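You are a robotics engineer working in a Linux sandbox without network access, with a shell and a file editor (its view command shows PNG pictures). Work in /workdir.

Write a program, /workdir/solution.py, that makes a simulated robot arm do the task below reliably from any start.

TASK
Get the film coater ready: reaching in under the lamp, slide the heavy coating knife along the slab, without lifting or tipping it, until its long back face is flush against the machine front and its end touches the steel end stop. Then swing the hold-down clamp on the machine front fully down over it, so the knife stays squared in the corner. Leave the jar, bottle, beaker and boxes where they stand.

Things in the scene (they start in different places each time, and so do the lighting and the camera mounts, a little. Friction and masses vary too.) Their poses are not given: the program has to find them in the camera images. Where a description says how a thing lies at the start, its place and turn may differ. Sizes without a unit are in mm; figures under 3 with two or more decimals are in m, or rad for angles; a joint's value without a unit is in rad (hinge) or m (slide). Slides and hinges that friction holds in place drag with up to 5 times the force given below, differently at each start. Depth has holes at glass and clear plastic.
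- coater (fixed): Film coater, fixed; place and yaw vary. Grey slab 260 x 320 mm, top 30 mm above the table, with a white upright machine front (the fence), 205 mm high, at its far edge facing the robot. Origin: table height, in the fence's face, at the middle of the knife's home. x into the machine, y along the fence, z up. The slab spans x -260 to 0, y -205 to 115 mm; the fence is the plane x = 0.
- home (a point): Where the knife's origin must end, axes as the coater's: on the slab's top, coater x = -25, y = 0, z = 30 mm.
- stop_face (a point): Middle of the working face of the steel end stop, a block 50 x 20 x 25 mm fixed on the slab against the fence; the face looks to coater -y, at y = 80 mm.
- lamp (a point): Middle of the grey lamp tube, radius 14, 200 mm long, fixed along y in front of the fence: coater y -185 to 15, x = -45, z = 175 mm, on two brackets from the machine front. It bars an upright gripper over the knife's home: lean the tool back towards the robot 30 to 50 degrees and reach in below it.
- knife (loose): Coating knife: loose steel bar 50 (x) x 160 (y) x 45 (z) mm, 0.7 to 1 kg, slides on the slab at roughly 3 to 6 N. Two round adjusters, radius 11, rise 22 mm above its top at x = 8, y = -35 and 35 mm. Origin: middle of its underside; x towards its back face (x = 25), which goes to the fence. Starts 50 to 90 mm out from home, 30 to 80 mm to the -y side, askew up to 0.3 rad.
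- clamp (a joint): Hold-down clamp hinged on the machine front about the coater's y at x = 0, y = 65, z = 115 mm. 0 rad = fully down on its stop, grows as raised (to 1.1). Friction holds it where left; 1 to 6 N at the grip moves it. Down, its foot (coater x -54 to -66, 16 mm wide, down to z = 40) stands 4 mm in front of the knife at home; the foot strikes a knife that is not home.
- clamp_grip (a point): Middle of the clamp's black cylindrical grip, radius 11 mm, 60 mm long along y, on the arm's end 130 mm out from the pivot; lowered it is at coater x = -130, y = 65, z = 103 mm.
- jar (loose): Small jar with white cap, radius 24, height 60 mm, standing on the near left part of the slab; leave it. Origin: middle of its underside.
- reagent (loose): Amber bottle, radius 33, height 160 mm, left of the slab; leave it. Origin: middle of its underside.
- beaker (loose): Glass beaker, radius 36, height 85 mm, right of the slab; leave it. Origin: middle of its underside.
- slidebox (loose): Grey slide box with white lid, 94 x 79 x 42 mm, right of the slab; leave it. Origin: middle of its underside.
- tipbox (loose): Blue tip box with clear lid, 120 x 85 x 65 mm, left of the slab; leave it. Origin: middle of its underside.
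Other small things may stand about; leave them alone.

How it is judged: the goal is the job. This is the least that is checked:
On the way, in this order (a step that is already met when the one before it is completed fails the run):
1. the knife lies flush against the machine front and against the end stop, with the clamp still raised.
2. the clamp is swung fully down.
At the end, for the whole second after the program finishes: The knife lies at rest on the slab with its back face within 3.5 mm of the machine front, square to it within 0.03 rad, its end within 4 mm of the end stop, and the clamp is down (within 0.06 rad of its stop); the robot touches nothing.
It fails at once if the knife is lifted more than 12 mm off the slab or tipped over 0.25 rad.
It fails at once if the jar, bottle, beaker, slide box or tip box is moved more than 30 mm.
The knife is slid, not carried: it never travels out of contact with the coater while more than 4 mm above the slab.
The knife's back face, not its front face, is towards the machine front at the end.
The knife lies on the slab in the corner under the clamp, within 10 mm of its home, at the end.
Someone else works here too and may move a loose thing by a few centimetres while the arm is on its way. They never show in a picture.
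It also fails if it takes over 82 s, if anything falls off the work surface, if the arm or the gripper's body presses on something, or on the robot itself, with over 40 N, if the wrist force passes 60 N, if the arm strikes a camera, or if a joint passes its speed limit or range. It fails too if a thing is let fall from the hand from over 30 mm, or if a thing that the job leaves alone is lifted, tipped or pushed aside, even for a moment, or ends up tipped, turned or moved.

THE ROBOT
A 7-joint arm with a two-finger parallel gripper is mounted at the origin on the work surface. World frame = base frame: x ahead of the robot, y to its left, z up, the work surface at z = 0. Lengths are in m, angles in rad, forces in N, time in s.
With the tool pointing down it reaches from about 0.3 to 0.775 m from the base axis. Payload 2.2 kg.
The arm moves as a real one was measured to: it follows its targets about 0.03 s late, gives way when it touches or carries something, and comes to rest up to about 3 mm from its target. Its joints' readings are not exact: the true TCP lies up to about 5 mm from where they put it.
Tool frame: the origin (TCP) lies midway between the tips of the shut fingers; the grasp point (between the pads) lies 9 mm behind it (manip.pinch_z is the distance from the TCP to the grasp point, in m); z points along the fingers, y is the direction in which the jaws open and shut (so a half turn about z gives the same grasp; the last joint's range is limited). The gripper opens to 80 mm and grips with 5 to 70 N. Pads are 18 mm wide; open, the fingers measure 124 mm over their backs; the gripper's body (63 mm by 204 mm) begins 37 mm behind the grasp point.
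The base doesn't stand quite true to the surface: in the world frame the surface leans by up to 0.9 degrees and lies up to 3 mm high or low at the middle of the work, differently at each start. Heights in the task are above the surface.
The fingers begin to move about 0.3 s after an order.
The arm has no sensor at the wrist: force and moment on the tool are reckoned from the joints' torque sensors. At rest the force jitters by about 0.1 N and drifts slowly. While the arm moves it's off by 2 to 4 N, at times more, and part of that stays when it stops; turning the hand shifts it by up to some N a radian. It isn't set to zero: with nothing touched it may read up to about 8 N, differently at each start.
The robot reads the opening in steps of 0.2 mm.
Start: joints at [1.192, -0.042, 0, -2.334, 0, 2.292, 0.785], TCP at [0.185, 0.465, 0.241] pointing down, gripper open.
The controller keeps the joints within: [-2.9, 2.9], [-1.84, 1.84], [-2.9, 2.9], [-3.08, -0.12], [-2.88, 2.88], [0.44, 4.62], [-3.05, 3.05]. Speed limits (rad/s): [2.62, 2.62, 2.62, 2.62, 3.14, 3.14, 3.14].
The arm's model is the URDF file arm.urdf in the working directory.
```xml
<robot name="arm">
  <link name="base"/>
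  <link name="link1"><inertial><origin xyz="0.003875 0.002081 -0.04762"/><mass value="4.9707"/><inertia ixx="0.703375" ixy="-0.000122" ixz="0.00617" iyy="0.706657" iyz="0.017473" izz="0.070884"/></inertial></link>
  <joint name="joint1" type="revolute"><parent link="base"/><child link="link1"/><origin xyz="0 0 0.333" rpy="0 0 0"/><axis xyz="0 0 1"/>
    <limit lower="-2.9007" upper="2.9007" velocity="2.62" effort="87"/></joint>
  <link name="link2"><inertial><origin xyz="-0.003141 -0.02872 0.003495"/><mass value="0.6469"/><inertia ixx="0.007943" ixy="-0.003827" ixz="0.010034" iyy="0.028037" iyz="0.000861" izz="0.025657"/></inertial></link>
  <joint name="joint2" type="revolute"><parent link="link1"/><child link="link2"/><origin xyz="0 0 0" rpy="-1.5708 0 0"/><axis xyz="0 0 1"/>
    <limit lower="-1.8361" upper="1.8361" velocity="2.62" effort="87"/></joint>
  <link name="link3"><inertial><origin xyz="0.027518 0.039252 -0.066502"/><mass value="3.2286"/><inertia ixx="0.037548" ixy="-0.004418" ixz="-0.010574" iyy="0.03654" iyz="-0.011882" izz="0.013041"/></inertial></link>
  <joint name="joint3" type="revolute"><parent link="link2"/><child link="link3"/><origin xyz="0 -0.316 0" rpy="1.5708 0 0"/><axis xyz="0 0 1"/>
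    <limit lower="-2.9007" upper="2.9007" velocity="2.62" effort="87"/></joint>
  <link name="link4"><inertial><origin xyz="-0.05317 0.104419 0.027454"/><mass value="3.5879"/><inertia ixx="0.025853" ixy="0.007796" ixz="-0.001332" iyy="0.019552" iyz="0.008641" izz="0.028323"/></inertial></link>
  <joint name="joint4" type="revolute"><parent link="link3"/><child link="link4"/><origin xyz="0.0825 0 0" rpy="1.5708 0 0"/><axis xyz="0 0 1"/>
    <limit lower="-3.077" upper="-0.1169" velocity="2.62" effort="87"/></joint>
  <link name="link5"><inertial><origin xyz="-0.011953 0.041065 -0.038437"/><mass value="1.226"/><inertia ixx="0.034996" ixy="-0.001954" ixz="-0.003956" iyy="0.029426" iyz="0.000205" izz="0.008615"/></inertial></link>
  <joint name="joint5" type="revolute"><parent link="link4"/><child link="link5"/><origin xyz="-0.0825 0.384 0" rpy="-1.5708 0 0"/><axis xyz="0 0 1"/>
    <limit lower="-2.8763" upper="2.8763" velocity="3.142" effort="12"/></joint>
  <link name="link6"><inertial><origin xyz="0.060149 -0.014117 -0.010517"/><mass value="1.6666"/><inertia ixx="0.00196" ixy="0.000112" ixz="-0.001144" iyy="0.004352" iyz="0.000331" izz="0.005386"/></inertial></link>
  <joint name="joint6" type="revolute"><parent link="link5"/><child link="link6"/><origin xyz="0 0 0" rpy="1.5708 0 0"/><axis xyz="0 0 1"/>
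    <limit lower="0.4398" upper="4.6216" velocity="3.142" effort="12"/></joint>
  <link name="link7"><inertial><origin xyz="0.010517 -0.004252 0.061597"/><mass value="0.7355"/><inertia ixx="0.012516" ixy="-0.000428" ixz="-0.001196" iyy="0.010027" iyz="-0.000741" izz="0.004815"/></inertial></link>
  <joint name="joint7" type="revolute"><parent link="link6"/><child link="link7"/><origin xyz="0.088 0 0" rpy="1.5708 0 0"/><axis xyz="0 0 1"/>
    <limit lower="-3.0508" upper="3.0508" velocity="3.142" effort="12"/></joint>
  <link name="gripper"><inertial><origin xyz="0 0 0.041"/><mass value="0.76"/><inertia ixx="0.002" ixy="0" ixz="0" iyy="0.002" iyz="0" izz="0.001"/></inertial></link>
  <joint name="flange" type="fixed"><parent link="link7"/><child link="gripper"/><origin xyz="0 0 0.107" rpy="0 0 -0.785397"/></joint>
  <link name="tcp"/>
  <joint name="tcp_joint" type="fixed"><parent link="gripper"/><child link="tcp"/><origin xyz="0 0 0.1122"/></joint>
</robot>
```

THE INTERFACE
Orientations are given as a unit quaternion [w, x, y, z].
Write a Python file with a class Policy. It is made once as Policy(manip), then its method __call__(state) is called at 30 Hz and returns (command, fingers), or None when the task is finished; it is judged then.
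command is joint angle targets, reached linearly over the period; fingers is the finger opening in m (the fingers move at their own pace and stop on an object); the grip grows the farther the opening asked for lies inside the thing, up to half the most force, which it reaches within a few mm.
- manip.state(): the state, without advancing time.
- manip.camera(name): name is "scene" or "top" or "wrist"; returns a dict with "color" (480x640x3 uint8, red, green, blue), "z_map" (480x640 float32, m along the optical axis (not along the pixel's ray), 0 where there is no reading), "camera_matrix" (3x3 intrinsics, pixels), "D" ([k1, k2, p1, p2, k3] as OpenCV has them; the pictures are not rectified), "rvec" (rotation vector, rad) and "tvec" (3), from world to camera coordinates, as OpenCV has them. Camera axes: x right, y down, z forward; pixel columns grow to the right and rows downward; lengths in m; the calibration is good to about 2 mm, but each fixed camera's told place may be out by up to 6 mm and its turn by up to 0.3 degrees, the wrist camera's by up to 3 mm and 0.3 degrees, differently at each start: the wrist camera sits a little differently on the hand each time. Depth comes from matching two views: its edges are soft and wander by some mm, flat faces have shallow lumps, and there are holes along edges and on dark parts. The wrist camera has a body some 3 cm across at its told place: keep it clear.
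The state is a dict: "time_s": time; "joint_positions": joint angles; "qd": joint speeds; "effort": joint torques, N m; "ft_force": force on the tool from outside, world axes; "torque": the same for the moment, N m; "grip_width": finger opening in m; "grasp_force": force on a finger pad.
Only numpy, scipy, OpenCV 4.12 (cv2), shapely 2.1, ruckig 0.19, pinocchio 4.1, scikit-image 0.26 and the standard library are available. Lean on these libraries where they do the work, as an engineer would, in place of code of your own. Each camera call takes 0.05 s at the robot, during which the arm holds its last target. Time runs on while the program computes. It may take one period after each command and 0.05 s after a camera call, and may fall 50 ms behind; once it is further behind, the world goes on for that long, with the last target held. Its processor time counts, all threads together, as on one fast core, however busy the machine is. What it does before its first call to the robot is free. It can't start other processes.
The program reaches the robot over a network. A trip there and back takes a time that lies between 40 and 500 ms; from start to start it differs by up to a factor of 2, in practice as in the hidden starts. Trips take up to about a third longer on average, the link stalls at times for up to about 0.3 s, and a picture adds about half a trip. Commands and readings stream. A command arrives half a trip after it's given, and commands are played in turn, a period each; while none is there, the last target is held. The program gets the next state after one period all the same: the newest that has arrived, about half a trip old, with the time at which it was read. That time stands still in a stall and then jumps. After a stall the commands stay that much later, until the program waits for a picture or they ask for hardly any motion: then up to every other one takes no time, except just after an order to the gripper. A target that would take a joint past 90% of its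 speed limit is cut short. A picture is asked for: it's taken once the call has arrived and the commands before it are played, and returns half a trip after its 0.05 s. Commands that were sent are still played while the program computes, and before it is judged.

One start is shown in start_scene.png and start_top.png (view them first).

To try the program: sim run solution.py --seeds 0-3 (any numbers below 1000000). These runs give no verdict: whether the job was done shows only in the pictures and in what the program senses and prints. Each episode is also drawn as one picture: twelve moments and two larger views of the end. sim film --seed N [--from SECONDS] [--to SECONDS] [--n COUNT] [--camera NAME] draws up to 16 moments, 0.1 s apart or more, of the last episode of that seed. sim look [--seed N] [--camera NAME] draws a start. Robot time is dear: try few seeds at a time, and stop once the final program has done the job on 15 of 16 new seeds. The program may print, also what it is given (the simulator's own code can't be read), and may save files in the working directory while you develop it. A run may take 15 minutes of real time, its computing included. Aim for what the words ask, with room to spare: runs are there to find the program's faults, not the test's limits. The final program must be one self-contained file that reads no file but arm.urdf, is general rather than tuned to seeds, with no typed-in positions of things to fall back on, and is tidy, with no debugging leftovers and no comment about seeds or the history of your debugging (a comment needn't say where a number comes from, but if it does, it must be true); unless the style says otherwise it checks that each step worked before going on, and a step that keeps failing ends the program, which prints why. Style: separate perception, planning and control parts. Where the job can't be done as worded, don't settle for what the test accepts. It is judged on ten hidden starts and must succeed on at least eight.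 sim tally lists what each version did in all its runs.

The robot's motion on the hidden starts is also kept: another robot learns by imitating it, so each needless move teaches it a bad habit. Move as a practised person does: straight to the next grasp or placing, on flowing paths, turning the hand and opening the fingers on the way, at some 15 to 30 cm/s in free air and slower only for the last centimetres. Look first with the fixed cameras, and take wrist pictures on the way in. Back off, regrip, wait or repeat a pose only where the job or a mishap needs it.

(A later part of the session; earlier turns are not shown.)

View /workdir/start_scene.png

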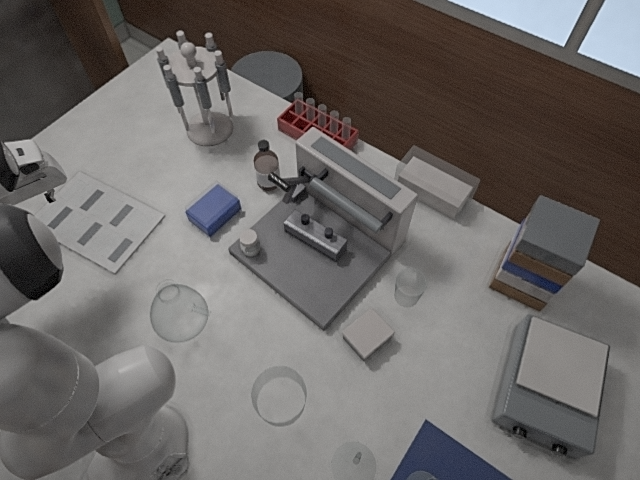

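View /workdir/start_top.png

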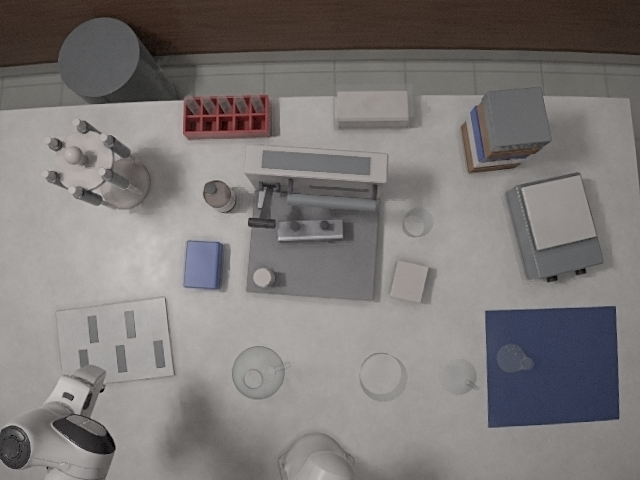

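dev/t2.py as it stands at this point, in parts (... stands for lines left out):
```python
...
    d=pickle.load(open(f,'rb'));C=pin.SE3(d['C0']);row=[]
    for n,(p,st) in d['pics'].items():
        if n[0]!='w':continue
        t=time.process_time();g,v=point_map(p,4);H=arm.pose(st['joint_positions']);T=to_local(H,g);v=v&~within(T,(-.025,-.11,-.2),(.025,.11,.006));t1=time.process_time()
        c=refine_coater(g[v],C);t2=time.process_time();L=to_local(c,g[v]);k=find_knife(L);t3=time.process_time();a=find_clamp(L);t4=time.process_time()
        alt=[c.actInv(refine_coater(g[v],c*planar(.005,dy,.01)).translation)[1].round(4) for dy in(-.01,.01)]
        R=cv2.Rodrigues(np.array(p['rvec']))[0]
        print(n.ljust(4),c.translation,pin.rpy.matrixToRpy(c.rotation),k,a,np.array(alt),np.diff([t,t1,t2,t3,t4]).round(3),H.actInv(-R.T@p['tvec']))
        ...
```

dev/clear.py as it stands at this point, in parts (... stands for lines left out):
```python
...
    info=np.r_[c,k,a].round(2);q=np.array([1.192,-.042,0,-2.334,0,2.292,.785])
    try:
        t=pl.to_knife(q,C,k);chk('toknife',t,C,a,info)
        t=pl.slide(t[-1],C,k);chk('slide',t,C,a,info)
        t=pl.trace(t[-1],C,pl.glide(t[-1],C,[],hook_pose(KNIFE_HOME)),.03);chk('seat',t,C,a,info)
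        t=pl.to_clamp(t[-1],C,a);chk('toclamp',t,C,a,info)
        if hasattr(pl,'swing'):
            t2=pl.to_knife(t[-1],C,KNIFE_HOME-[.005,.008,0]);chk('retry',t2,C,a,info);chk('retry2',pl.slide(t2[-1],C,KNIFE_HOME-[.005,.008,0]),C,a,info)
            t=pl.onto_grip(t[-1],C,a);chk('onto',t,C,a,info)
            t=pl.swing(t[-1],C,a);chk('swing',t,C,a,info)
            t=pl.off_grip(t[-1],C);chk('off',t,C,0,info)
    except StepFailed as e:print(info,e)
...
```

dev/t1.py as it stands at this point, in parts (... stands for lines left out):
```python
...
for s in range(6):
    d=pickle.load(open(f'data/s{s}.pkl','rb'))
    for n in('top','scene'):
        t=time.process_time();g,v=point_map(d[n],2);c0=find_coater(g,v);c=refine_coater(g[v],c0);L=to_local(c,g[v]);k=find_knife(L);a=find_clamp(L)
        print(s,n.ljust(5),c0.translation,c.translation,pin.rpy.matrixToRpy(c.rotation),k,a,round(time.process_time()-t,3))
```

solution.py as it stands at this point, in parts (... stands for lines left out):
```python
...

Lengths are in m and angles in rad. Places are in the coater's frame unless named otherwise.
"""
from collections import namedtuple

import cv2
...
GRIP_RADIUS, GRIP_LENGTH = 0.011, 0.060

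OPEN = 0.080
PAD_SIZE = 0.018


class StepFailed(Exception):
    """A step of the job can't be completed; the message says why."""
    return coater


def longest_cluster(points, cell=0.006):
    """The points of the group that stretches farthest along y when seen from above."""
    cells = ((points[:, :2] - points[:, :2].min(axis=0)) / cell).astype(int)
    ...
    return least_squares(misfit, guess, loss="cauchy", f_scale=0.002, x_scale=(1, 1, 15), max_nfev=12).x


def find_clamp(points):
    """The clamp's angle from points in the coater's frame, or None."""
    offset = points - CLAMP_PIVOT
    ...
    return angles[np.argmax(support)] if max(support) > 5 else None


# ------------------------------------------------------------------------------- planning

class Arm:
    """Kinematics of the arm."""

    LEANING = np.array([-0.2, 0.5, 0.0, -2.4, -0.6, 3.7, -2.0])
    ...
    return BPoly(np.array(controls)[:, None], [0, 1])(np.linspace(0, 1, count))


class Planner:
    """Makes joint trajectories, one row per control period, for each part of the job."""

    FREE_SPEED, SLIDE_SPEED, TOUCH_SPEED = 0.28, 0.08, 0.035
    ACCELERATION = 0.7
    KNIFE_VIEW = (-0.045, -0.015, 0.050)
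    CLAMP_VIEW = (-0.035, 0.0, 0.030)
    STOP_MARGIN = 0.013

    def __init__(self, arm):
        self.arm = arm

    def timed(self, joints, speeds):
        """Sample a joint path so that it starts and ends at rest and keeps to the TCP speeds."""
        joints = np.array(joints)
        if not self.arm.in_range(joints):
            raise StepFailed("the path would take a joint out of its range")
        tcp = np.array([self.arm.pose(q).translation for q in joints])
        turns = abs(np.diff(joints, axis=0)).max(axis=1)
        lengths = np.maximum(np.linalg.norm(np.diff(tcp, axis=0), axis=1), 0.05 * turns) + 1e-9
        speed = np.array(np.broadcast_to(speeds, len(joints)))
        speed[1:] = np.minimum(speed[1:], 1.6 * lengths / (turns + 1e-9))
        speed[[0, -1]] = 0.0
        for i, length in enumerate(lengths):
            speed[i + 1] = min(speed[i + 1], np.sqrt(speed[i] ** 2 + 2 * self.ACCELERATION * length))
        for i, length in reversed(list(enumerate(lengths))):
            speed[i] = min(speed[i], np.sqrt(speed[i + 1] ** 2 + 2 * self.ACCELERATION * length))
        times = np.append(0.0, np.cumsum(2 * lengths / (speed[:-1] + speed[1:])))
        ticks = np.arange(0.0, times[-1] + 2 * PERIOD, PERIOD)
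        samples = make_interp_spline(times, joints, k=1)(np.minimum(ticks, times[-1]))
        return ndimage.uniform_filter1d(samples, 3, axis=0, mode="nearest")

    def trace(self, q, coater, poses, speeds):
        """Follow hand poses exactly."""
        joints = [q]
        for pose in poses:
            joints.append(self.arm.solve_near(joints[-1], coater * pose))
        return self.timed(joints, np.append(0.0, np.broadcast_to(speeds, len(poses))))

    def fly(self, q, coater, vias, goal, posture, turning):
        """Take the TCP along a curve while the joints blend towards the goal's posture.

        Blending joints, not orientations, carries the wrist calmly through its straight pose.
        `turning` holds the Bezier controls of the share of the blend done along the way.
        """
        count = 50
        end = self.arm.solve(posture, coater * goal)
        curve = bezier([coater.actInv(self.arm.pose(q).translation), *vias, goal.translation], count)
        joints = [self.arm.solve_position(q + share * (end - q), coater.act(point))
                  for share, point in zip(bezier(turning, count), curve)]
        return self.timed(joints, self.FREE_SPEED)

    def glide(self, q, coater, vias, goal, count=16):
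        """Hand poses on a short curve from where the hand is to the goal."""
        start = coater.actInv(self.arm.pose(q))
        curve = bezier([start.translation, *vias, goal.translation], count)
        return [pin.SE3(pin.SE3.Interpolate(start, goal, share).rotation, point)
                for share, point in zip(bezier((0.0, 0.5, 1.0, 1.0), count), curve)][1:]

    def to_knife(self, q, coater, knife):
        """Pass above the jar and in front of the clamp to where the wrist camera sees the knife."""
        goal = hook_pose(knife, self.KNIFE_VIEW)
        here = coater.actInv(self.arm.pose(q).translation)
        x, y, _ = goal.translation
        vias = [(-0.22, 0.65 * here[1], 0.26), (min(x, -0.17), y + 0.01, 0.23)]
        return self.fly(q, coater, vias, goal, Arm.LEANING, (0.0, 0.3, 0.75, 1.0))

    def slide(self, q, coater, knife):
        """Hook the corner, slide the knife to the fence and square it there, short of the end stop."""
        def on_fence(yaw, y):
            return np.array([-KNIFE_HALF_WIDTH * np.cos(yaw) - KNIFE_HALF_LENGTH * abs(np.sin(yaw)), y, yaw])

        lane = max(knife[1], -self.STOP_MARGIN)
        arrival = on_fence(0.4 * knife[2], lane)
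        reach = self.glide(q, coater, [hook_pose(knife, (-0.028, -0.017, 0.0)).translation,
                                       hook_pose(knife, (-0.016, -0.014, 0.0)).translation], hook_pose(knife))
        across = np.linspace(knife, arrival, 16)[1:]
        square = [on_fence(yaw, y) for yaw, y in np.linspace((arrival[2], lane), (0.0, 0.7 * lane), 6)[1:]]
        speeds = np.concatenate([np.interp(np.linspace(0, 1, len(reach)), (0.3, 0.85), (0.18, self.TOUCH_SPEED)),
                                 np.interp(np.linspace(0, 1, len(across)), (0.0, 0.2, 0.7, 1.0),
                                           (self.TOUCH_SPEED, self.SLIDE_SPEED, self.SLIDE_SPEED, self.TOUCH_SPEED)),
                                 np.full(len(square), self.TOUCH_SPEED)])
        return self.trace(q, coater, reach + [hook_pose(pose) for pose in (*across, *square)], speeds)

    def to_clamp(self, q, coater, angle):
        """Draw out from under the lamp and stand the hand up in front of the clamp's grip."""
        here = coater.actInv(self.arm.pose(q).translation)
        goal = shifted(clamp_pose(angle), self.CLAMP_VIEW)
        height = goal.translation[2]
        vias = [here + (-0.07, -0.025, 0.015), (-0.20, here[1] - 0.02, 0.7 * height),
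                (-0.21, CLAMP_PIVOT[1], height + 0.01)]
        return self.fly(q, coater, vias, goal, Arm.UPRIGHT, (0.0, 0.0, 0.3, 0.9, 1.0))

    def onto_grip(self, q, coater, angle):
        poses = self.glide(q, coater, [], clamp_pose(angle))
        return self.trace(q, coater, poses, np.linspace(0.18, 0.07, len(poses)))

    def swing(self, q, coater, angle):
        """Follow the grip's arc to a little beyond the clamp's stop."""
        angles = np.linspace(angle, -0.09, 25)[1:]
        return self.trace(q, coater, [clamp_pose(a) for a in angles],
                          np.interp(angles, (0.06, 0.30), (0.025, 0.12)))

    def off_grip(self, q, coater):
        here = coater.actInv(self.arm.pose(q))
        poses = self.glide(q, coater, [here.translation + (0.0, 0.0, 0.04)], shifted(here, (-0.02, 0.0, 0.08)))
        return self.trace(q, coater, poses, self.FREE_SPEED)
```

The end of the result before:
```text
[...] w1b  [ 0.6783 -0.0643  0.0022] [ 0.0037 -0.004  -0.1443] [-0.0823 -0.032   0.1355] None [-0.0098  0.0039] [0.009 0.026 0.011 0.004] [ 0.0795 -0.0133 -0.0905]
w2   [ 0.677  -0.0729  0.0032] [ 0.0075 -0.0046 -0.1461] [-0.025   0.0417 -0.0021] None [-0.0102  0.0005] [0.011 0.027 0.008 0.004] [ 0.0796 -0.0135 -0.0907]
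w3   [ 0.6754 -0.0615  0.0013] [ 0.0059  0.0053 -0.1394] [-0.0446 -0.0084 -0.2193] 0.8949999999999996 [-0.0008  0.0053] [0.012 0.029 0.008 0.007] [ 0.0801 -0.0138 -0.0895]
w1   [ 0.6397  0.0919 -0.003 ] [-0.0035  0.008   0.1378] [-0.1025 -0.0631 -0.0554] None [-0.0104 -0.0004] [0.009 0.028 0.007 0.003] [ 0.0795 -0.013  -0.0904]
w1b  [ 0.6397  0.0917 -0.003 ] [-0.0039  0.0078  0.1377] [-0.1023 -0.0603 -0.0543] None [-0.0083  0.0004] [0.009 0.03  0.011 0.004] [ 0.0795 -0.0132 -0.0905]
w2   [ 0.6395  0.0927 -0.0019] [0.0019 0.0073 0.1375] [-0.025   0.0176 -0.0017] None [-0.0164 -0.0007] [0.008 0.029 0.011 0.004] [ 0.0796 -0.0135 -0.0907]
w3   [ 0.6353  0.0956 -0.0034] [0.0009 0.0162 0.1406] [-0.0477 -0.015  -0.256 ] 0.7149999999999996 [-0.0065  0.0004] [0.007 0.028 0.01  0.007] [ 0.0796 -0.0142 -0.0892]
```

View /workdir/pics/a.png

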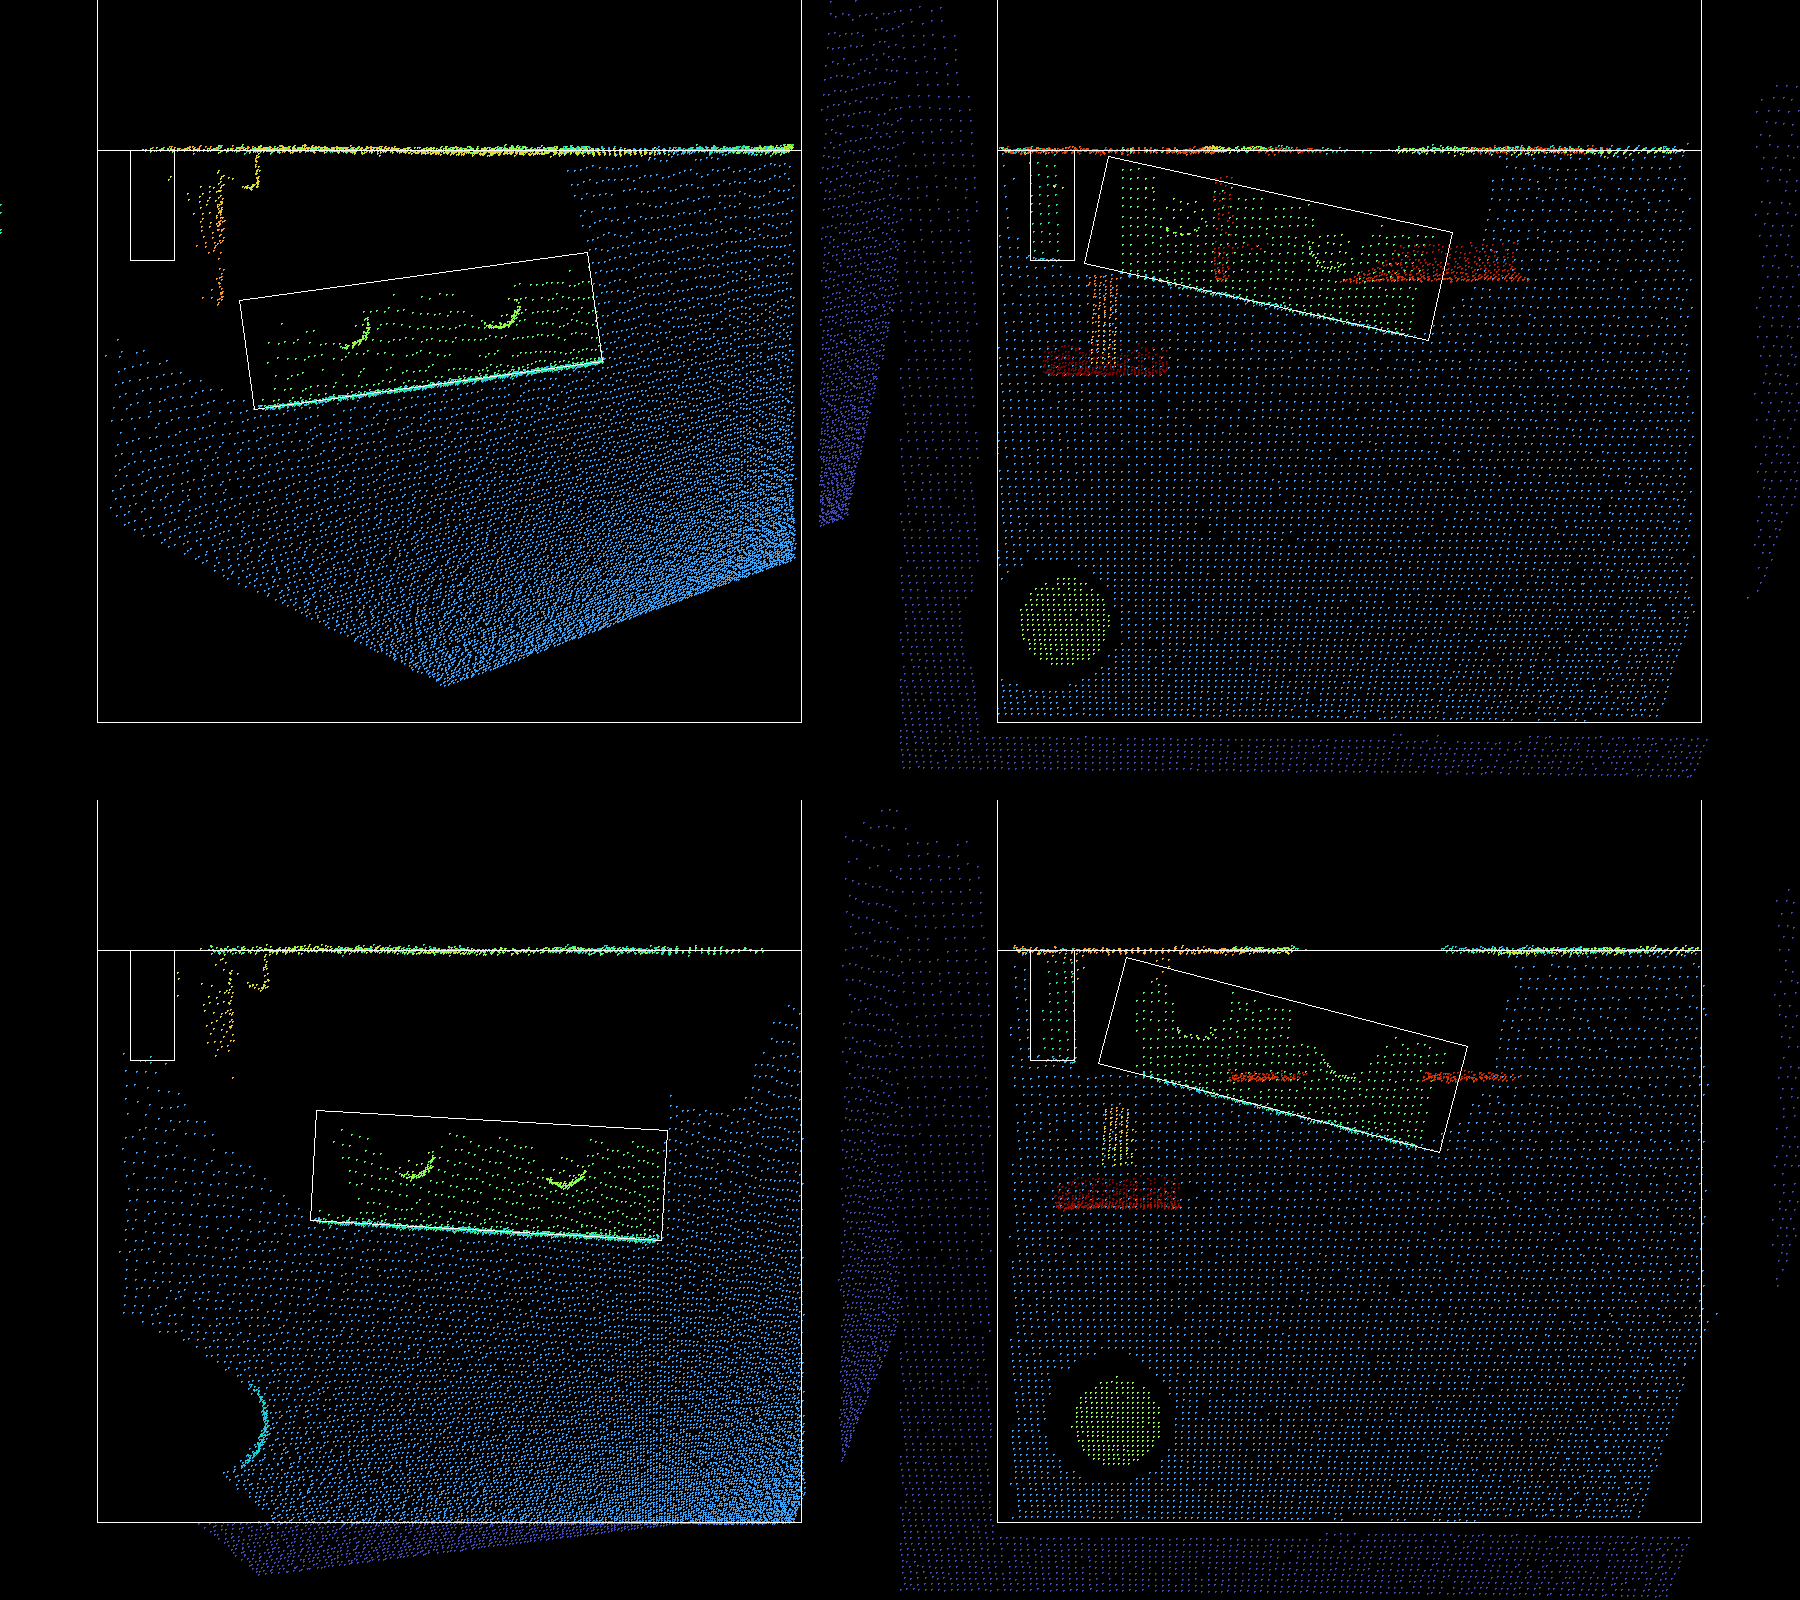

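```bash
cd /workdir; python3 - <<'E'
s=open('solution.py').read()
a=s.index('def longest_cluster');b=s.index('def find_clamp')
s=s[:a]+'''def right_end_offset(points, box, reach):
    """How far in y the seen right end of a box's top and front faces lies from the model's."""
    beyond = points[:, 1] - box[0][1]
    near = abs(beyond) < reach
    strips = np.floor((points[near, 0] + points[near, 2]) / 0.008).astype(int)
    ends = [beyond[near][strips == strip].min() for strip in np.unique(strips)]
    return np.percentile(ends, 35) if len(ends) >= 3 else 0.0


def in_section(points, box, tolerance=0.003):
    """Mask of the points on the faces of a box made endless along y."""
    return abs(box_distance(points[:, ::2], np.array(box)[:, ::2])) < tolerance


def align_coater(points, coater):
    """Fix the coater's place along the fence, which its flat faces leave open, by its right edge."""
    local = to_local(coater, points)
    local = local[(local[:, 1] < SLAB[0][1] + 0.03) & (local[:, 2] > SLAB_TOP - 0.004)]
    faces = local[in_section(local, SLAB) | in_section(local, MACHINE)]
    return coater * planar(0.0, right_end_offset(faces, SLAB, 0.018), 0.0)


def knife_sized_group(points, cell=0.006):
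    """The points in the knife-sized rectangle that, seen from above, is best filled."""
    window = np.array([11, 29])
    best, group = 0.0, points
    for yaw in np.linspace(-0.6, 0.6, 13):
        turned = to_local(planar(0.0, 0.0, yaw), points)[:, :2]
        cells = ((turned - turned.min(axis=0)) / cell).astype(int)
        occupied = np.zeros(cells.max(axis=0) + 1)
        occupied[tuple(cells.T)] = 1.0
        filled = sum(ndimage.uniform_filter(occupied, size, mode="constant") for size in (window, window - 4))
        if filled.max() > best:
            centre = np.unravel_index(filled.argmax(), filled.shape)
            best, group = filled.max(), points[within(cells - centre, -window / 2, window / 2)]
    return group


def find_knife(points):
    """The knife's pose from points in the coater's frame, or None."""
    raised = points[within(points, (-0.24, -0.23, SLAB_TOP + 0.008), (-0.008, 0.12, KNIFE_TOP + 0.006))]
    raised = raised[box_distance(raised, END_STOP) > 0.004]
    if len(raised) < 80:
        return None
    body = knife_sized_group(thinned(raised, 1000))
    centre, size, degrees = cv2.minAreaRect(body[:, :2].astype(np.float32))
    if max(size) < 0.10:
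        return None
    yaw = np.radians((degrees + 45) % 90 - 45)
    frame = planar(*centre, yaw)
    front = np.percentile(to_local(frame, body)[:, 0], 3)
    guess = np.append(frame.act(np.array([front + KNIFE_HALF_WIDTH, 0.0, 0.0]))[:2], yaw)

    def misfit(pose):
        return np.append(box_distance(to_local(planar(*pose), body), KNIFE), (pose - guess) * (0.5, 0.5, 0.02))

    pose = least_squares(misfit, guess, loss="cauchy", f_scale=0.002, x_scale=(1, 1, 15), max_nfev=15).x
    frame = planar(*pose)
    local = to_local(frame, raised)
    along = right_end_offset(local[in_section(local, KNIFE)], KNIFE, 0.035)
    return np.append(frame.act(np.array([0.0, along, 0.0]))[:2], pose[2])


'''+s[b:]
s=s.replace('''def find_clamp(points):''','''def find_clamp(points):''')
s=s.replace('''

# ------------------------------------------------------------------------------- planning
''','''

def knife_gaps(knife):
    """The widest gap between the knife and the fence, and the gap to the end stop."""
    return KNIFE_HOME[0] - knife[0] + KNIFE_HALF_LENGTH * abs(knife[2]), KNIFE_HOME[1] - knife[1]


def is_home(knife):
    to_fence, to_stop = knife_gaps(knife)
    return to_fence < 0.0025 and to_stop < 0.003


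Scene = namedtuple("Scene", "coater knife clamp")


class Perception:
    """Turns pictures into Scenes. A knife or clamp that isn't seen is None."""

    def __init__(self, manip, arm):
        self.manip, self.arm = manip, arm

    @staticmethod
    def interpret(points, rough_coater):
        coater = align_coater(points, refine_coater(points, rough_coater))
        local = to_local(coater, points)
        return Scene(coater, find_knife(local), find_clamp(local))

    def survey(self):
        """Find everything with a fixed camera."""
        for camera in ("top", "scene") * 3:
            grid, valid = point_map(self.manip.camera(camera), stride=2)
            coater = find_coater(grid, valid)
            if coater is not None:
                scene = self.interpret(grid[valid], coater)
                if scene.knife is not None and scene.clamp is not None:
                    return scene
        raise StepFailed("the fixed cameras don't show the coater with its knife and clamp")

    def inspect(self, coater, *needed):
        """Measure from close by with the wrist camera; `needed` names what must be in view."""
        for _ in range(3):
            grid, valid = point_map(self.manip.camera("wrist"), stride=3)
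            hand = self.arm.pose(self.manip.state()["joint_positions"])
            points = grid[valid]
            scene = self.interpret(points[~within(to_local(hand, points), *HAND)], coater)
            if all(getattr(scene, name) is not None for name in needed):
                return scene
        raise StepFailed(f"the wrist camera doesn't show the {' and '.join(needed)}")


# ------------------------------------------------------------------------------- planning
''')
s=s.replace("PAD_SIZE = 0.018\n","PAD_SIZE = 0.018\nHAND = ((-0.025, -0.110, -0.200), (0.025, 0.110, 0.006))  # in the tool frame\n")
a=s.index('class Planner')
s=s[:a]+'''class Planner:
    """Makes joint trajectories, one row per control period, for each part of the job."""

    FREE_SPEED, SWING_SPEED, SLIDE_SPEED, TOUCH_SPEED = 0.28, 0.13, 0.10, 0.035
    ACCELERATION, JOINT_SPEED = 0.7, 1.6
    KNIFE_VIEW = (-0.045, -0.015, 0.050)
    CLAMP_VIEW = (-0.035, 0.0, 0.030)
    STOP_MARGIN = 0.013
    FENCE_PRESS = 0.0055

    def __init__(self, arm):
        self.arm = arm

    def timed(self, joints, speeds):
        """Sample a joint path so that it starts and ends at rest and keeps to the TCP speeds."""
        joints = np.array(joints)
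        if not self.arm.in_range(joints):
            raise StepFailed("the path would take a joint out of its range")
        tcp = np.array([self.arm.pose(q).translation for q in joints])
        turns = abs(np.diff(joints, axis=0)).max(axis=1)
        lengths = np.maximum(np.linalg.norm(np.diff(tcp, axis=0), axis=1), 0.05 * turns) + 1e-9
        speed = np.array(np.broadcast_to(speeds, len(joints)))
        speed[1:] = np.minimum(speed[1:], self.JOINT_SPEED * lengths / (turns + 1e-9))
        speed[[0, -1]] = 0.0
        for i, length in enumerate(lengths):
            speed[i + 1] = min(speed[i + 1], np.sqrt(speed[i] ** 2 + 2 * self.ACCELERATION * length))
        for i, length in reversed(list(enumerate(lengths))):
            speed[i] = min(speed[i], np.sqrt(speed[i + 1] ** 2 + 2 * self.ACCELERATION * length))
        times = np.append(0.0, np.cumsum(2 * lengths / (speed[:-1] + speed[1:])))
        ticks = np.arange(0.0, times[-1] + 3 * PERIOD, PERIOD)
        samples = make_interp_spline(times, joints, k=1)(np.minimum(ticks, times[-1]))
        return ndimage.uniform_filter1d(samples, 5, axis=0, mode="nearest")

    def trace(self, q, coater, poses, speeds):
        """Follow hand poses exactly."""
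        joints = [q]
        for pose in poses:
            joints.append(self.arm.solve_near(joints[-1], coater * pose))
        return self.timed(joints, np.append(0.0, np.broadcast_to(speeds, len(poses))))

    def flight(self, q, coater, vias, goal, posture, blending):
        """A joint path that takes the TCP along a curve while the joints blend towards the goal's.

        Blending joints, not orientations, carries the wrist calmly through its straight pose.
        `blending` holds the Bezier controls of the share of the blend done along the way.
        """
        count = 50
        end = self.arm.solve(posture, coater * goal)
        curve = bezier([self.hand(q, coater).translation, *vias, goal.translation], count)
        return [self.arm.solve_position(q + share * (end - q), coater.act(point))
                for share, point in zip(bezier(blending, count), curve)]

    def glide(self, q, coater, vias, goal, count=20):
        """Hand poses on a short curve from where the hand is to the goal."""
        start = self.hand(q, coater)
        curve = bezier([start.translation, *vias, goal.translation], count)
        return [pin.SE3(pin.SE3.Interpolate(start, goal, share).rotation, point)
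                for share, point in zip(bezier((0.0, 0.2, 1.0, 1.0), count), curve)][1:]

    def hand(self, q, coater):
        return coater.actInv(self.arm.pose(q))

    def to_knife(self, q, coater, knife):
        """Pass above the jar and in front of the clamp to where the wrist camera sees the knife."""
        goal = hook_pose(knife, self.KNIFE_VIEW)
        x, y, _ = goal.translation
        vias = [(-0.22, 0.65 * self.hand(q, coater).translation[1], 0.26), (min(x, -0.17), y + 0.01, 0.23)]
        return self.timed(self.flight(q, coater, vias, goal, Arm.LEANING, (0.0, 0.3, 0.75, 1.0)), self.FREE_SPEED)

    def slide(self, q, coater, knife):
        """Hook the knife, slide it to the fence short of the end stop, then along into the corner.

        The path ends beyond the corner: the arm gives way there and so presses the knife home.
        """
        def on_fence(yaw, y):
            return np.array([-KNIFE_HALF_WIDTH * np.cos(yaw) - KNIFE_HALF_LENGTH * abs(np.sin(yaw)), y, yaw])

        hooked = hook_pose(knife)
        vias = [hook_pose(knife, offset).translation
                for offset in ((-0.038, -0.016, 0.028), (-0.026, -0.016, 0.0), (-0.013, -0.012, 0.0))]
        reach = self.glide(q, coater, vias, hooked)
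        to_go = [np.linalg.norm(pose.translation - hooked.translation) for pose in reach]

        beside_stop = planar(*knife).act(np.array(KNIFE[1]))[0] > END_STOP[0][0] + 0.005
        lane = max(knife[1], -self.STOP_MARGIN) if beside_stop else -self.STOP_MARGIN
        arrival = on_fence(0.4 * knife[2], lane)
        across = np.linspace(knife, arrival, 16)[1:]
        square = [on_fence(yaw, y) for yaw, y in np.linspace((arrival[2], lane), (0.0, 0.5 * lane), 6)[1:]]
        press = [KNIFE_HOME + (np.interp(y, (0.003, 0.011), (0.001, self.FENCE_PRESS)), y, 0.0)
                 for y in np.linspace(0.003, 0.027, 13)]

        speeds = np.concatenate([
            np.interp(to_go, (0.008, 0.050), (self.TOUCH_SPEED, 0.17)),
            np.interp(np.linspace(0, 1, len(across)), (0.0, 0.15, 0.7, 1.0),
                      (0.05, self.SLIDE_SPEED, self.SLIDE_SPEED, self.TOUCH_SPEED)),
            np.full(len(square) + len(press), self.TOUCH_SPEED)])
        return self.trace(q, coater, reach + [hook_pose(pose) for pose in (*across, *square, *press)], speeds)

    def unhooking(self, q, coater, touching):
        """A joint path that takes the load off both fingers at once, so that neither drags the knife."""
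        free = self.arm.solve_near(q, coater * shifted(touching, (-0.002, -0.005, 0.0)))
        return np.linspace(q, free, 8)

    def back_off(self, q, coater, touching):
        """Let go of the knife and draw back to where the wrist camera sees it."""
        vias = [touching.translation, touching.translation + (-0.02, -0.02, 0.0)]
        return self.trace(q, coater, self.glide(q, coater, vias, shifted(touching, self.KNIFE_RETREAT)), 0.15)

    def to_clamp(self, q, coater, touching, angle):
        """Let go of the knife, draw out from under the lamp and stand up before the clamp's grip."""
        *unhook, free = self.unhooking(q, coater, touching)
        here = self.hand(free, coater).translation
        goal = shifted(clamp_pose(angle), self.CLAMP_VIEW)
        height = goal.translation[2]
        vias = [here + (-0.020, -0.018, 0.0), here + (-0.10, -0.02, 0.02),
                (-0.20, here[1] - 0.005, 0.75 * height), (-0.195, CLAMP_PIVOT[1], height + 0.01)]
        flight = self.flight(free, coater, vias, goal, Arm.UPRIGHT, (0.0, 0.0, 0.0, 0.4, 0.9, 1.0))
        return self.timed(unhook + flight, [0.08] * (len(unhook) + 2) + [self.FREE_SPEED] * (len(flight) - 2))

    def onto_grip(self, q, coater, angle):
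        poses = self.glide(q, coater, [], clamp_pose(angle))
        return self.trace(q, coater, poses, np.linspace(0.18, 0.07, len(poses)))

    def swing(self, q, coater, angle):
        """Follow the grip's arc to beyond the clamp's stop."""
        angles = np.linspace(angle, -0.20, 30)[1:]
        return self.trace(q, coater, [clamp_pose(a) for a in angles],
                          np.interp(angles, (0.02, 0.22), (self.TOUCH_SPEED, self.SWING_SPEED)))

    def relax(self, q, coater, touching):
        """Stop pressing: bring the target back to where the hand is."""
        return self.trace(q, coater, self.glide(q, coater, [], touching, count=8), self.SLIDE_SPEED)

    def off_grip(self, q, coater):
        above = shifted(self.hand(q, coater), (0.0, 0.0, 0.09))
        return self.trace(q, coater, self.glide(q, coater, [], above), self.FREE_SPEED)


# -------------------------------------------------------------------------------- control

class Controller:
    """Plays trajectories and watches for contact. Its generators yield one command per period."""

    def __init__(self, arm):
        self.arm = arm
        self.target = None
        self.opening = OPEN
        self.states = deque(maxlen=4)
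        self.unloaded = np.zeros(3)

    @property
    def state(self):
        return self.states[-1]

    def update(self, state):
        if self.target is None:
            self.target = np.array(state["joint_positions"])
        if not self.states or state["time_s"] > self.state["time_s"]:
            self.states.append(state)

    def tare(self):
        self.unloaded = np.array(self.state["ft_force"])

    def push(self):
        """The force that the hand exerts, in world axes."""
        return self.unloaded - self.state["ft_force"]

    def hand(self, coater):
        return coater.actInv(self.arm.pose(self.state["joint_positions"]))

    def stalled(self):
        old, new = self.states[0], self.states[-1]
        moved = self.arm.pose(new["joint_positions"]).translation - self.arm.pose(old["joint_positions"]).translation
        return np.linalg.norm(moved) < 0.010 * (new["time_s"] - old["time_s"])

    def follow(self, trajectory, force_limit=np.inf, until=lambda: False):
        """Play a trajectory to its end or until a condition holds; returns False if it is blocked."""
        for q in trajectory:
            if until():
                break
            if np.linalg.norm(self.push()) > force_limit:
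                return False
            self.target = q
            yield self.target, self.opening
        return True

    def move_freely(self, trajectory):
        if not (yield from self.follow(trajectory, force_limit=25.0)):
            raise StepFailed("the hand ran into something")

    def wait(self, until, seconds):
        """Hold still until a condition holds; returns whether it did."""
        yield from self.follow([self.target] * round(seconds / PERIOD), until=until)
        return until()


class Policy:
    """The job's steps, each checked before the next."""

    ATTEMPTS = 4
    FINGER_DELAY = round(0.3 / PERIOD)

    def __init__(self, manip):
        arm = Arm()
        self.perception = Perception(manip, arm)
        self.planner = Planner(arm)
        self.control = Controller(arm)
        self.commands = self.job()

    def __call__(self, state):
        self.control.update(state)
        try:
            return next(self.commands, None)
        except StepFailed as reason:
            print(f"Stopped: {reason}.")
            return None

    def job(self):
        scene = self.perception.survey()
        self.control.tare()
        scene = yield from self.seat_knife(scene)
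        scene = yield from self.lower_clamp(scene)
        to_fence, to_stop = knife_gaps(scene.knife)
        outcome = (f"knife {to_fence * 1e3:.1f} mm from the fence and {to_stop * 1e3:.1f} mm from the end stop, "
                   f"clamp at {scene.clamp:.3f} rad")
        if not is_home(scene.knife):
            raise StepFailed(f"the knife is no longer home: {outcome}")
        print(f"Done: {outcome}.")

    def seat_knife(self, scene):
        """Slide the knife home. Returns the scene as seen from in front of the clamp's grip."""
        control, planner = self.control, self.planner
        clamp = scene.clamp
        at_knife = False
        for _ in range(self.ATTEMPTS):
            if not at_knife:
                yield from control.move_freely(planner.to_knife(control.target, scene.coater, scene.knife))
            scene = self.perception.inspect(scene.coater, "knife")
            coater = scene.coater
            at_knife = not (yield from self.push_knife(scene))
            if at_knife:
                print("The slide didn't end in the corner.")
                yield from control.follow(planner.back_off(control.target, coater, control.hand(coater)))
                continue
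            yield from control.follow(planner.to_clamp(control.target, coater, control.hand(coater), clamp))
            scene = self.perception.inspect(coater, "knife", "clamp")
            if is_home(scene.knife):
                return scene
            print("The knife isn't home.")
        raise StepFailed("the knife can't be brought into the corner")

    def push_knife(self, scene):
        """One slide. Returns whether the hand came to a stop where the corner is."""
        control, coater = self.control, scene.coater
        home = hook_pose(KNIFE_HOME).translation

        def pressed_home():
            beyond = self.planner.hand(control.target, coater).translation - home
            along_fence = control.push() @ coater.rotation[:, 1]
            return beyond[0] > 0.95 * Planner.FENCE_PRESS and along_fence > 11.0 and control.stalled()

        control.tare()
        yield from control.follow(self.planner.slide(control.target, coater, scene.knife), 28.0, pressed_home)
        return np.linalg.norm(control.hand(coater).translation - home) < 0.010

    def lower_clamp(self, scene):
        """Swing the clamp down. Returns the scene as seen from above its grip."""
        control, planner = self.control, self.planner
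        for _ in range(self.ATTEMPTS):
            coater = scene.coater
            if (yield from self.take_grip(scene)):
                yield from self.swing_grip(scene)
            else:
                print("The fingers missed the clamp's grip.")
            control.opening = OPEN
            yield from control.follow(planner.relax(control.target, coater, control.hand(coater)))
            if not (yield from control.wait(lambda: control.state["grip_width"] > GRIP_LENGTH + 0.003, 2.0)):
                raise StepFailed("the fingers don't open")
            yield from control.move_freely(planner.off_grip(control.target, coater))
            scene = self.perception.inspect(coater, "knife", "clamp")
            if scene.clamp < 0.035:
                return scene
            print(f"The clamp is still {scene.clamp:.2f} rad up.")
        raise StepFailed("the clamp doesn't go fully down")

    def take_grip(self, scene):
        """Close on the grip's ends, giving the order on the way in. Returns whether it is held."""
        control = self.control
        approach = self.planner.onto_grip(control.target, scene.coater, scene.clamp)
        control.tare()
        yield from control.move_freely(approach[:-self.FINGER_DELAY])
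        control.opening = GRIP_LENGTH - 0.015
        yield from control.move_freely(approach[-self.FINGER_DELAY:])
        squeezing = yield from control.wait(lambda: control.state["grasp_force"] > 15.0, 1.5)
        return squeezing and abs(control.state["grip_width"] - GRIP_LENGTH) < 0.006

    def swing_grip(self, scene):
        control, coater = self.control, scene.coater
        lowest = clamp_pose(0.0).translation[2]

        def on_stop():
            height = control.hand(coater).translation[2]
            aim = self.planner.hand(control.target, coater).translation[2]
            return height < lowest + 0.006 and aim < height - 0.006 and control.stalled()

        yield from control.follow(self.planner.swing(control.target, coater, scene.clamp), 42.0, on_stop)
'''
s=s.replace("from collections import namedtuple","from collections import deque, namedtuple").replace("    CLAMP_VIEW =","    KNIFE_RETREAT = (-0.065, -0.020, 0.040)\n    CLAMP_VIEW =")
open('solution.py','w').write(s)
t=open('dev/t2.py').read()
t=t.replace("point_map(p,4)","point_map(p,3)").replace("c=refine_coater(g[v],C);","c=align_coater(g[v],refine_coater(g[v],C));").replace("refine_coater(g[v],c*planar(.005,dy,.01))","align_coater(g[v],refine_coater(g[v],c*planar(.005,dy,.01)))")
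open('dev/t2.py','w').write(t)
t=open('dev/clear.py').read()
t=t.replace("t=pl.slide(t[-1],C,k);chk('slide',t,C,a,info)","t=pl.slide(t[-1],C,k);t=t[[pl.hand(x,C).translation[1]<hook_pose(KNIFE_HOME).translation[1]+.001 for x in t]];chk('slide',t,C,a,info);chk('back',pl.back_off(t[-1],C,hook_pose(KNIFE_HOME)),C,a,info)")
t=t.replace("        t=pl.trace(t[-1],C,pl.glide(t[-1],C,[],hook_pose(KNIFE_HOME)),.03);chk('seat',t,C,a,info)\n","").replace("pl.to_clamp(t[-1],C,a)","pl.to_clamp(t[-1],C,hook_pose(KNIFE_HOME),a)").replace(";chk('retry2',pl.slide(t2[-1],C,KNIFE_HOME-[.005,.008,0]),C,a,info)","").replace("t=pl.swing(t[-1],C,a);","t=pl.swing(t[-1],C,a);t=t[[pl.hand(x,C).translation[2]>.093 for x in t]];")
open('dev/clear.py','w').write(t)
E
export OMP_NUM_THREADS=1; python3 dev/t2.py data/e56020.pkl data/e33856.pkl; sed -i 's/c=refine_coater(g\[v\],c0)/c=align_coater(g[v],refine_coater(g[v],c0))/' dev/t1.py; python3 dev/t1.py; python3 dev/clear.py 80 | grep -v excess
```

```text
w1   [ 0.6788 -0.061   0.0022] [ 0.0034 -0.0036 -0.1451] [-0.0823 -0.0358  0.1371] None [-0.  0.] [0.021 0.031 0.02  0.005] [ 0.0797 -0.0129 -0.0904]
w1b  [ 0.6788 -0.0608  0.0022] [ 0.0034 -0.0035 -0.1449] [-0.0824 -0.0358  0.1358] None [-0. -0.] [0.022 0.034 0.022 0.005] [ 0.0795 -0.0133 -0.0905]
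w2   [ 0.6767 -0.0749  0.0031] [ 0.0075 -0.0039 -0.1467] [-0.0252  0.0483 -0.0011] None [-0.0125 -0.0005] [0.013 0.03  0.016 0.004] [ 0.0796 -0.0135 -0.0907]
w3   [ 0.676  -0.0565  0.0012] [ 0.0057  0.0059 -0.1386] [-0.0425 -0.0043 -0.2206] 0.8949999999999996 [0. 0.] [0.012 0.028 0.014 0.008] [ 0.0801 -0.0138 -0.0895]
w1   [ 0.6399  0.0911 -0.003 ] [-0.0037  0.008   0.1374] [-0.1025 -0.0597 -0.0551] None [-0.      0.0001] [0.012 0.033 0.016 0.004] [ 0.0795 -0.013  -0.0904]
w1b  [ 0.6398  0.0913 -0.003 ] [-0.0035  0.0079  0.138 ] [-0.1024 -0.06   -0.0552] None [-0.0001 -0.    ] [0.011 0.031 0.019 0.006] [ 0.0795 -0.0132 -0.0905]
w2   [ 0.6397  0.0913 -0.002 ] [0.0017 0.0079 0.1366] [-0.0251  0.0342 -0.0009] None [-0.0158 -0.001 ] [0.01  0.03  0.019 0.004] [ 0.0796 -0.0135 -0.0907]
w3   [ 0.6352  0.095  -0.0035] [0.0011 0.0166 0.1418] [-0.0451 -0.005  -0.2561] 0.7149999999999996 [-0.0001 -0.0001] [0.01  0.035 0.016 0.009] [ 0.0796 -0.0142 -0.0892]
0 top   [ 0.6776 -0.0661  0.0017] [ 0.6813 -0.0571  0.0023] [ 0.0123  0.0017 -0.1419] [-0.0825 -0.0367  0.1198] 0.8799999999999994 0.107
0 scene [ 0.6653 -0.0712  0.006 ] [ 0.6713 -0.0623  0.0066] [ 0.0112  0.0046 -0.1399] [-0.0828 -0.0335  0.1263] 0.8549999999999995 0.09
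1 top   [ 0.6286  0.0971 -0.0013] [ 0.6317  0.1041 -0.0015] [0.0047 0.0129 0.1453] [-0.1027 -0.0569 -0.0405] 0.6949999999999996 0.096
1 scene [ 0.6351  0.0866 -0.0064] [ 0.6404  0.0949 -0.0055] [0.0061 0.0096 0.134 ] [-0.1015 -0.059  -0.0169] 0.6849999999999996 0.098
2 top   [ 0.6933 -0.0271  0.0018] [ 0.6967 -0.0203  0.0034] [ 0.0127 -0.0085 -0.1205] [-0.0867 -0.0455 -0.2556] 0.6649999999999996 0.095
2 scene [ 0.683  -0.0277 -0.0003] [ 0.689  -0.0213  0.0002] [ 0.0164 -0.0025 -0.1289] [-0.0907 -0.0452 -0.303 ] 0.6799999999999997 0.094
3 top   [ 0.611  -0.0098  0.0068] [ 0.6141 -0.0025  0.0069] [ 0.0026 -0.015   0.0292] [-0.1054 -0.0553 -0.1966] 0.6699999999999997 0.099
3 scene [ 0.609  -0.0072 -0.0009] [ 0.615  -0.0013 -0.0011] [-0.0008 -0.0159  0.0281] [-0.1104 -0.0575 -0.2082] 0.6499999999999997 0.098
4 top   [ 0.6677  0.0634 -0.0014] [ 0.6723  0.0695 -0.0007] [-0.0034  0.0111 -0.1313] [-0.089  -0.0633 -0.2253] 0.7549999999999997 0.102
4 scene [0.6617 0.0622 0.0029] [0.6704 0.0708 0.0028] [-0.0052  0.0095 -0.1176] [-0.0903 -0.0634 -0.217 ] 0.8349999999999995 0.101
5 top   [0.656  0.0345 0.0003] [0.6611 0.0393 0.0005] [ 0.01    0.0011 -0.0688] [-0.1115 -0.0606 -0.3089] 0.9449999999999994 0.104
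5 scene [ 0.6552  0.0296 -0.0006] [0.6603 0.0373 0.0002] [ 0.0136  0.0006 -0.0626] [-0.1122 -0.0637 -0.2833] 0.8949999999999996 0.103
('slide', 'wrist', 'flask') 12 [ 0.6   0.1  -0.17 -0.08 -0.06 -0.29  0.7 ] 0.61
('slide', 'box', 'slab') 20 [ 0.7   0.1   0.17 -0.08 -0.04 -0.29  0.68] 0.8
('slide', 'box', 'fence') 15 [ 0.65 -0.07 -0.02 -0.08 -0.06  0.3   1.03] 0.77
('slide', 'box', 'lamp') 14 [ 0.65 -0.07 -0.02 -0.08 -0.06  0.3   1.03] 0.64
('slide', 'box', 'clamp') 8 [ 0.6   0.1   0.05 -0.08 -0.08 -0.29  0.63] 0.99
('slide', 'box', 'jar') 17 [ 0.61 -0.04  0.08 -0.11 -0.03 -0.29  0.95] 0.36
('slide', 'slim', 'lamp') 16 [ 0.6   0.1   0.05 -0.08 -0.08 -0.29  0.63] 0.99
('slide', 'slim', 'clamp') 9 [ 0.6   0.1   0.05 -0.08 -0.08 -0.29  0.63] 0.99
('slide', 'fing', 'slab') 8 [ 0.7   0.1   0.17 -0.08 -0.04 -0.29  0.68] 0.8
('back', 'wrist', 'flask') 18 [ 0.6   0.1  -0.17 -0.08 -0.06 -0.29  0.7 ] 0.58
('back', 'box', 'clamp') 9 [ 0.6   0.1   0.05 -0.08 -0.08 -0.29  0.63] 0.0
('back', 'slim', 'lamp') 16 [ 0.6   0.1   0.05 -0.08 -0.08 -0.29  0.63] 0.0
('back', 'slim', 'clamp') 9 [ 0.6   0.1   0.05 -0.08 -0.08 -0.29  0.63] 0.0
('back', 'fing', 'slab') 8 [ 0.7   0.1   0.17 -0.08 -0.04 -0.29  0.68] 0.0
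('toclamp', 'wrist', 'flask') 20 [ 0.6   0.1  -0.17 -0.08 -0.06 -0.29  0.7 ] 0.23
('toclamp', 'box', 'clamp') 9 [ 0.6   0.1   0.05 -0.08 -0.08 -0.29  0.63] 0.0
('toclamp', 'slim', 'lamp') 16 [ 0.6   0.1   0.05 -0.08 -0.08 -0.29  0.63] 0.0
('toclamp', 'slim', 'clamp') 10 [ 0.6   0.1   0.05 -0.08 -0.08 -0.29  0.63] 0.0
('toclamp', 'fing', 'slab') 8 [ 0.7   0.1   0.17 -0.08 -0.04 -0.29  0.68] 0.0
('retry', 'box', 'clamp') 12 [ 0.6   0.1   0.05 -0.08 -0.08 -0.29  0.63] 0.8
('retry', 'slim', 'clamp') 14 [ 0.61  0.06  0.16 -0.09 -0.03 -0.01  0.62] 0.82
('onto', 'fing', 'clamp') 10 [ 0.6   0.1  -0.17 -0.11 -0.08  0.01  0.62] 0.3
('swing', 'box', 'clamp') 19 [ 0.6   0.1   0.17 -0.08 -0.06  0.26  0.67] 0.97
('swing', 'box', 'bottle') 11 [ 0.65  0.03 -0.12 -0.09 -0.05 -0.24  1.01] 0.95
('swing', 'slim', 'clamp') 19 [ 0.6   0.1   0.17 -0.08 -0.06  0.26  0.67] 0.97
('swing', 'slim', 'bottle') 16 [ 0.65  0.03 -0.12 -0.09 -0.05 -0.24  1.01] 0.95
('swing', 'fing', 'clamp') 10 [ 0.7   0.1  -0.17 -0.11 -0.03 -0.25  1.04] 0.21
('off', 'box', 'clamp') 19 [ 0.63  0.08 -0.15 -0.08 -0.03  0.11  0.63] 0.0
('off', 'box', 'bottle') 11 [ 0.65  0.03 -0.12 -0.09 -0.05 -0.24  1.01] 0.0
('off', 'slim', 'clamp') 19 [ 0.63  0.08 -0.15 -0.08 -0.03  0.11  0.63] 0.0
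('off', 'slim', 'bottle') 15 [ 0.6   0.    0.17 -0.08 -0.05 -0.19  1.04] 0.0
('off', 'fing', 'clamp') 10 [ 0.6   0.1  -0.17 -0.08 -0.06 -0.29  0.7 ] 0.24
[-1.308 -0.593 -0.494 -3.035 -2.155  2.161 -2.675]
[ 1.19   1.071  0.885 -1.315  0.029  4.188  0.783]
toknife 2.57 3.5 [1.27 1.15 0.52 1.32 1.01 1.15 1.62]
slide 2.13 2.97 [1.03 0.64 0.99 0.5  1.29 0.45 1.4 ]
back 0.87 0.87 [0.47 0.43 0.28 0.62 0.23 0.23 0.47]
toclamp 1.63 2.33 [1.61 1.6  1.15 1.65 1.59 1.68 1.36]
retry 1.6 2.07 [0.73 1.57 0.38 1.58 1.66 1.64 1.35]
onto 0.67 0.67 [0.05 0.43 0.05 0.32 0.04 0.17 0.07]
swing 0.97 1.4 [0.04 0.27 0.02 0.44 0.04 0.37 0.07]
off 0.83 0.83 [0.02 0.56 0.03 0.07 0.08 0.6  0.06]
```

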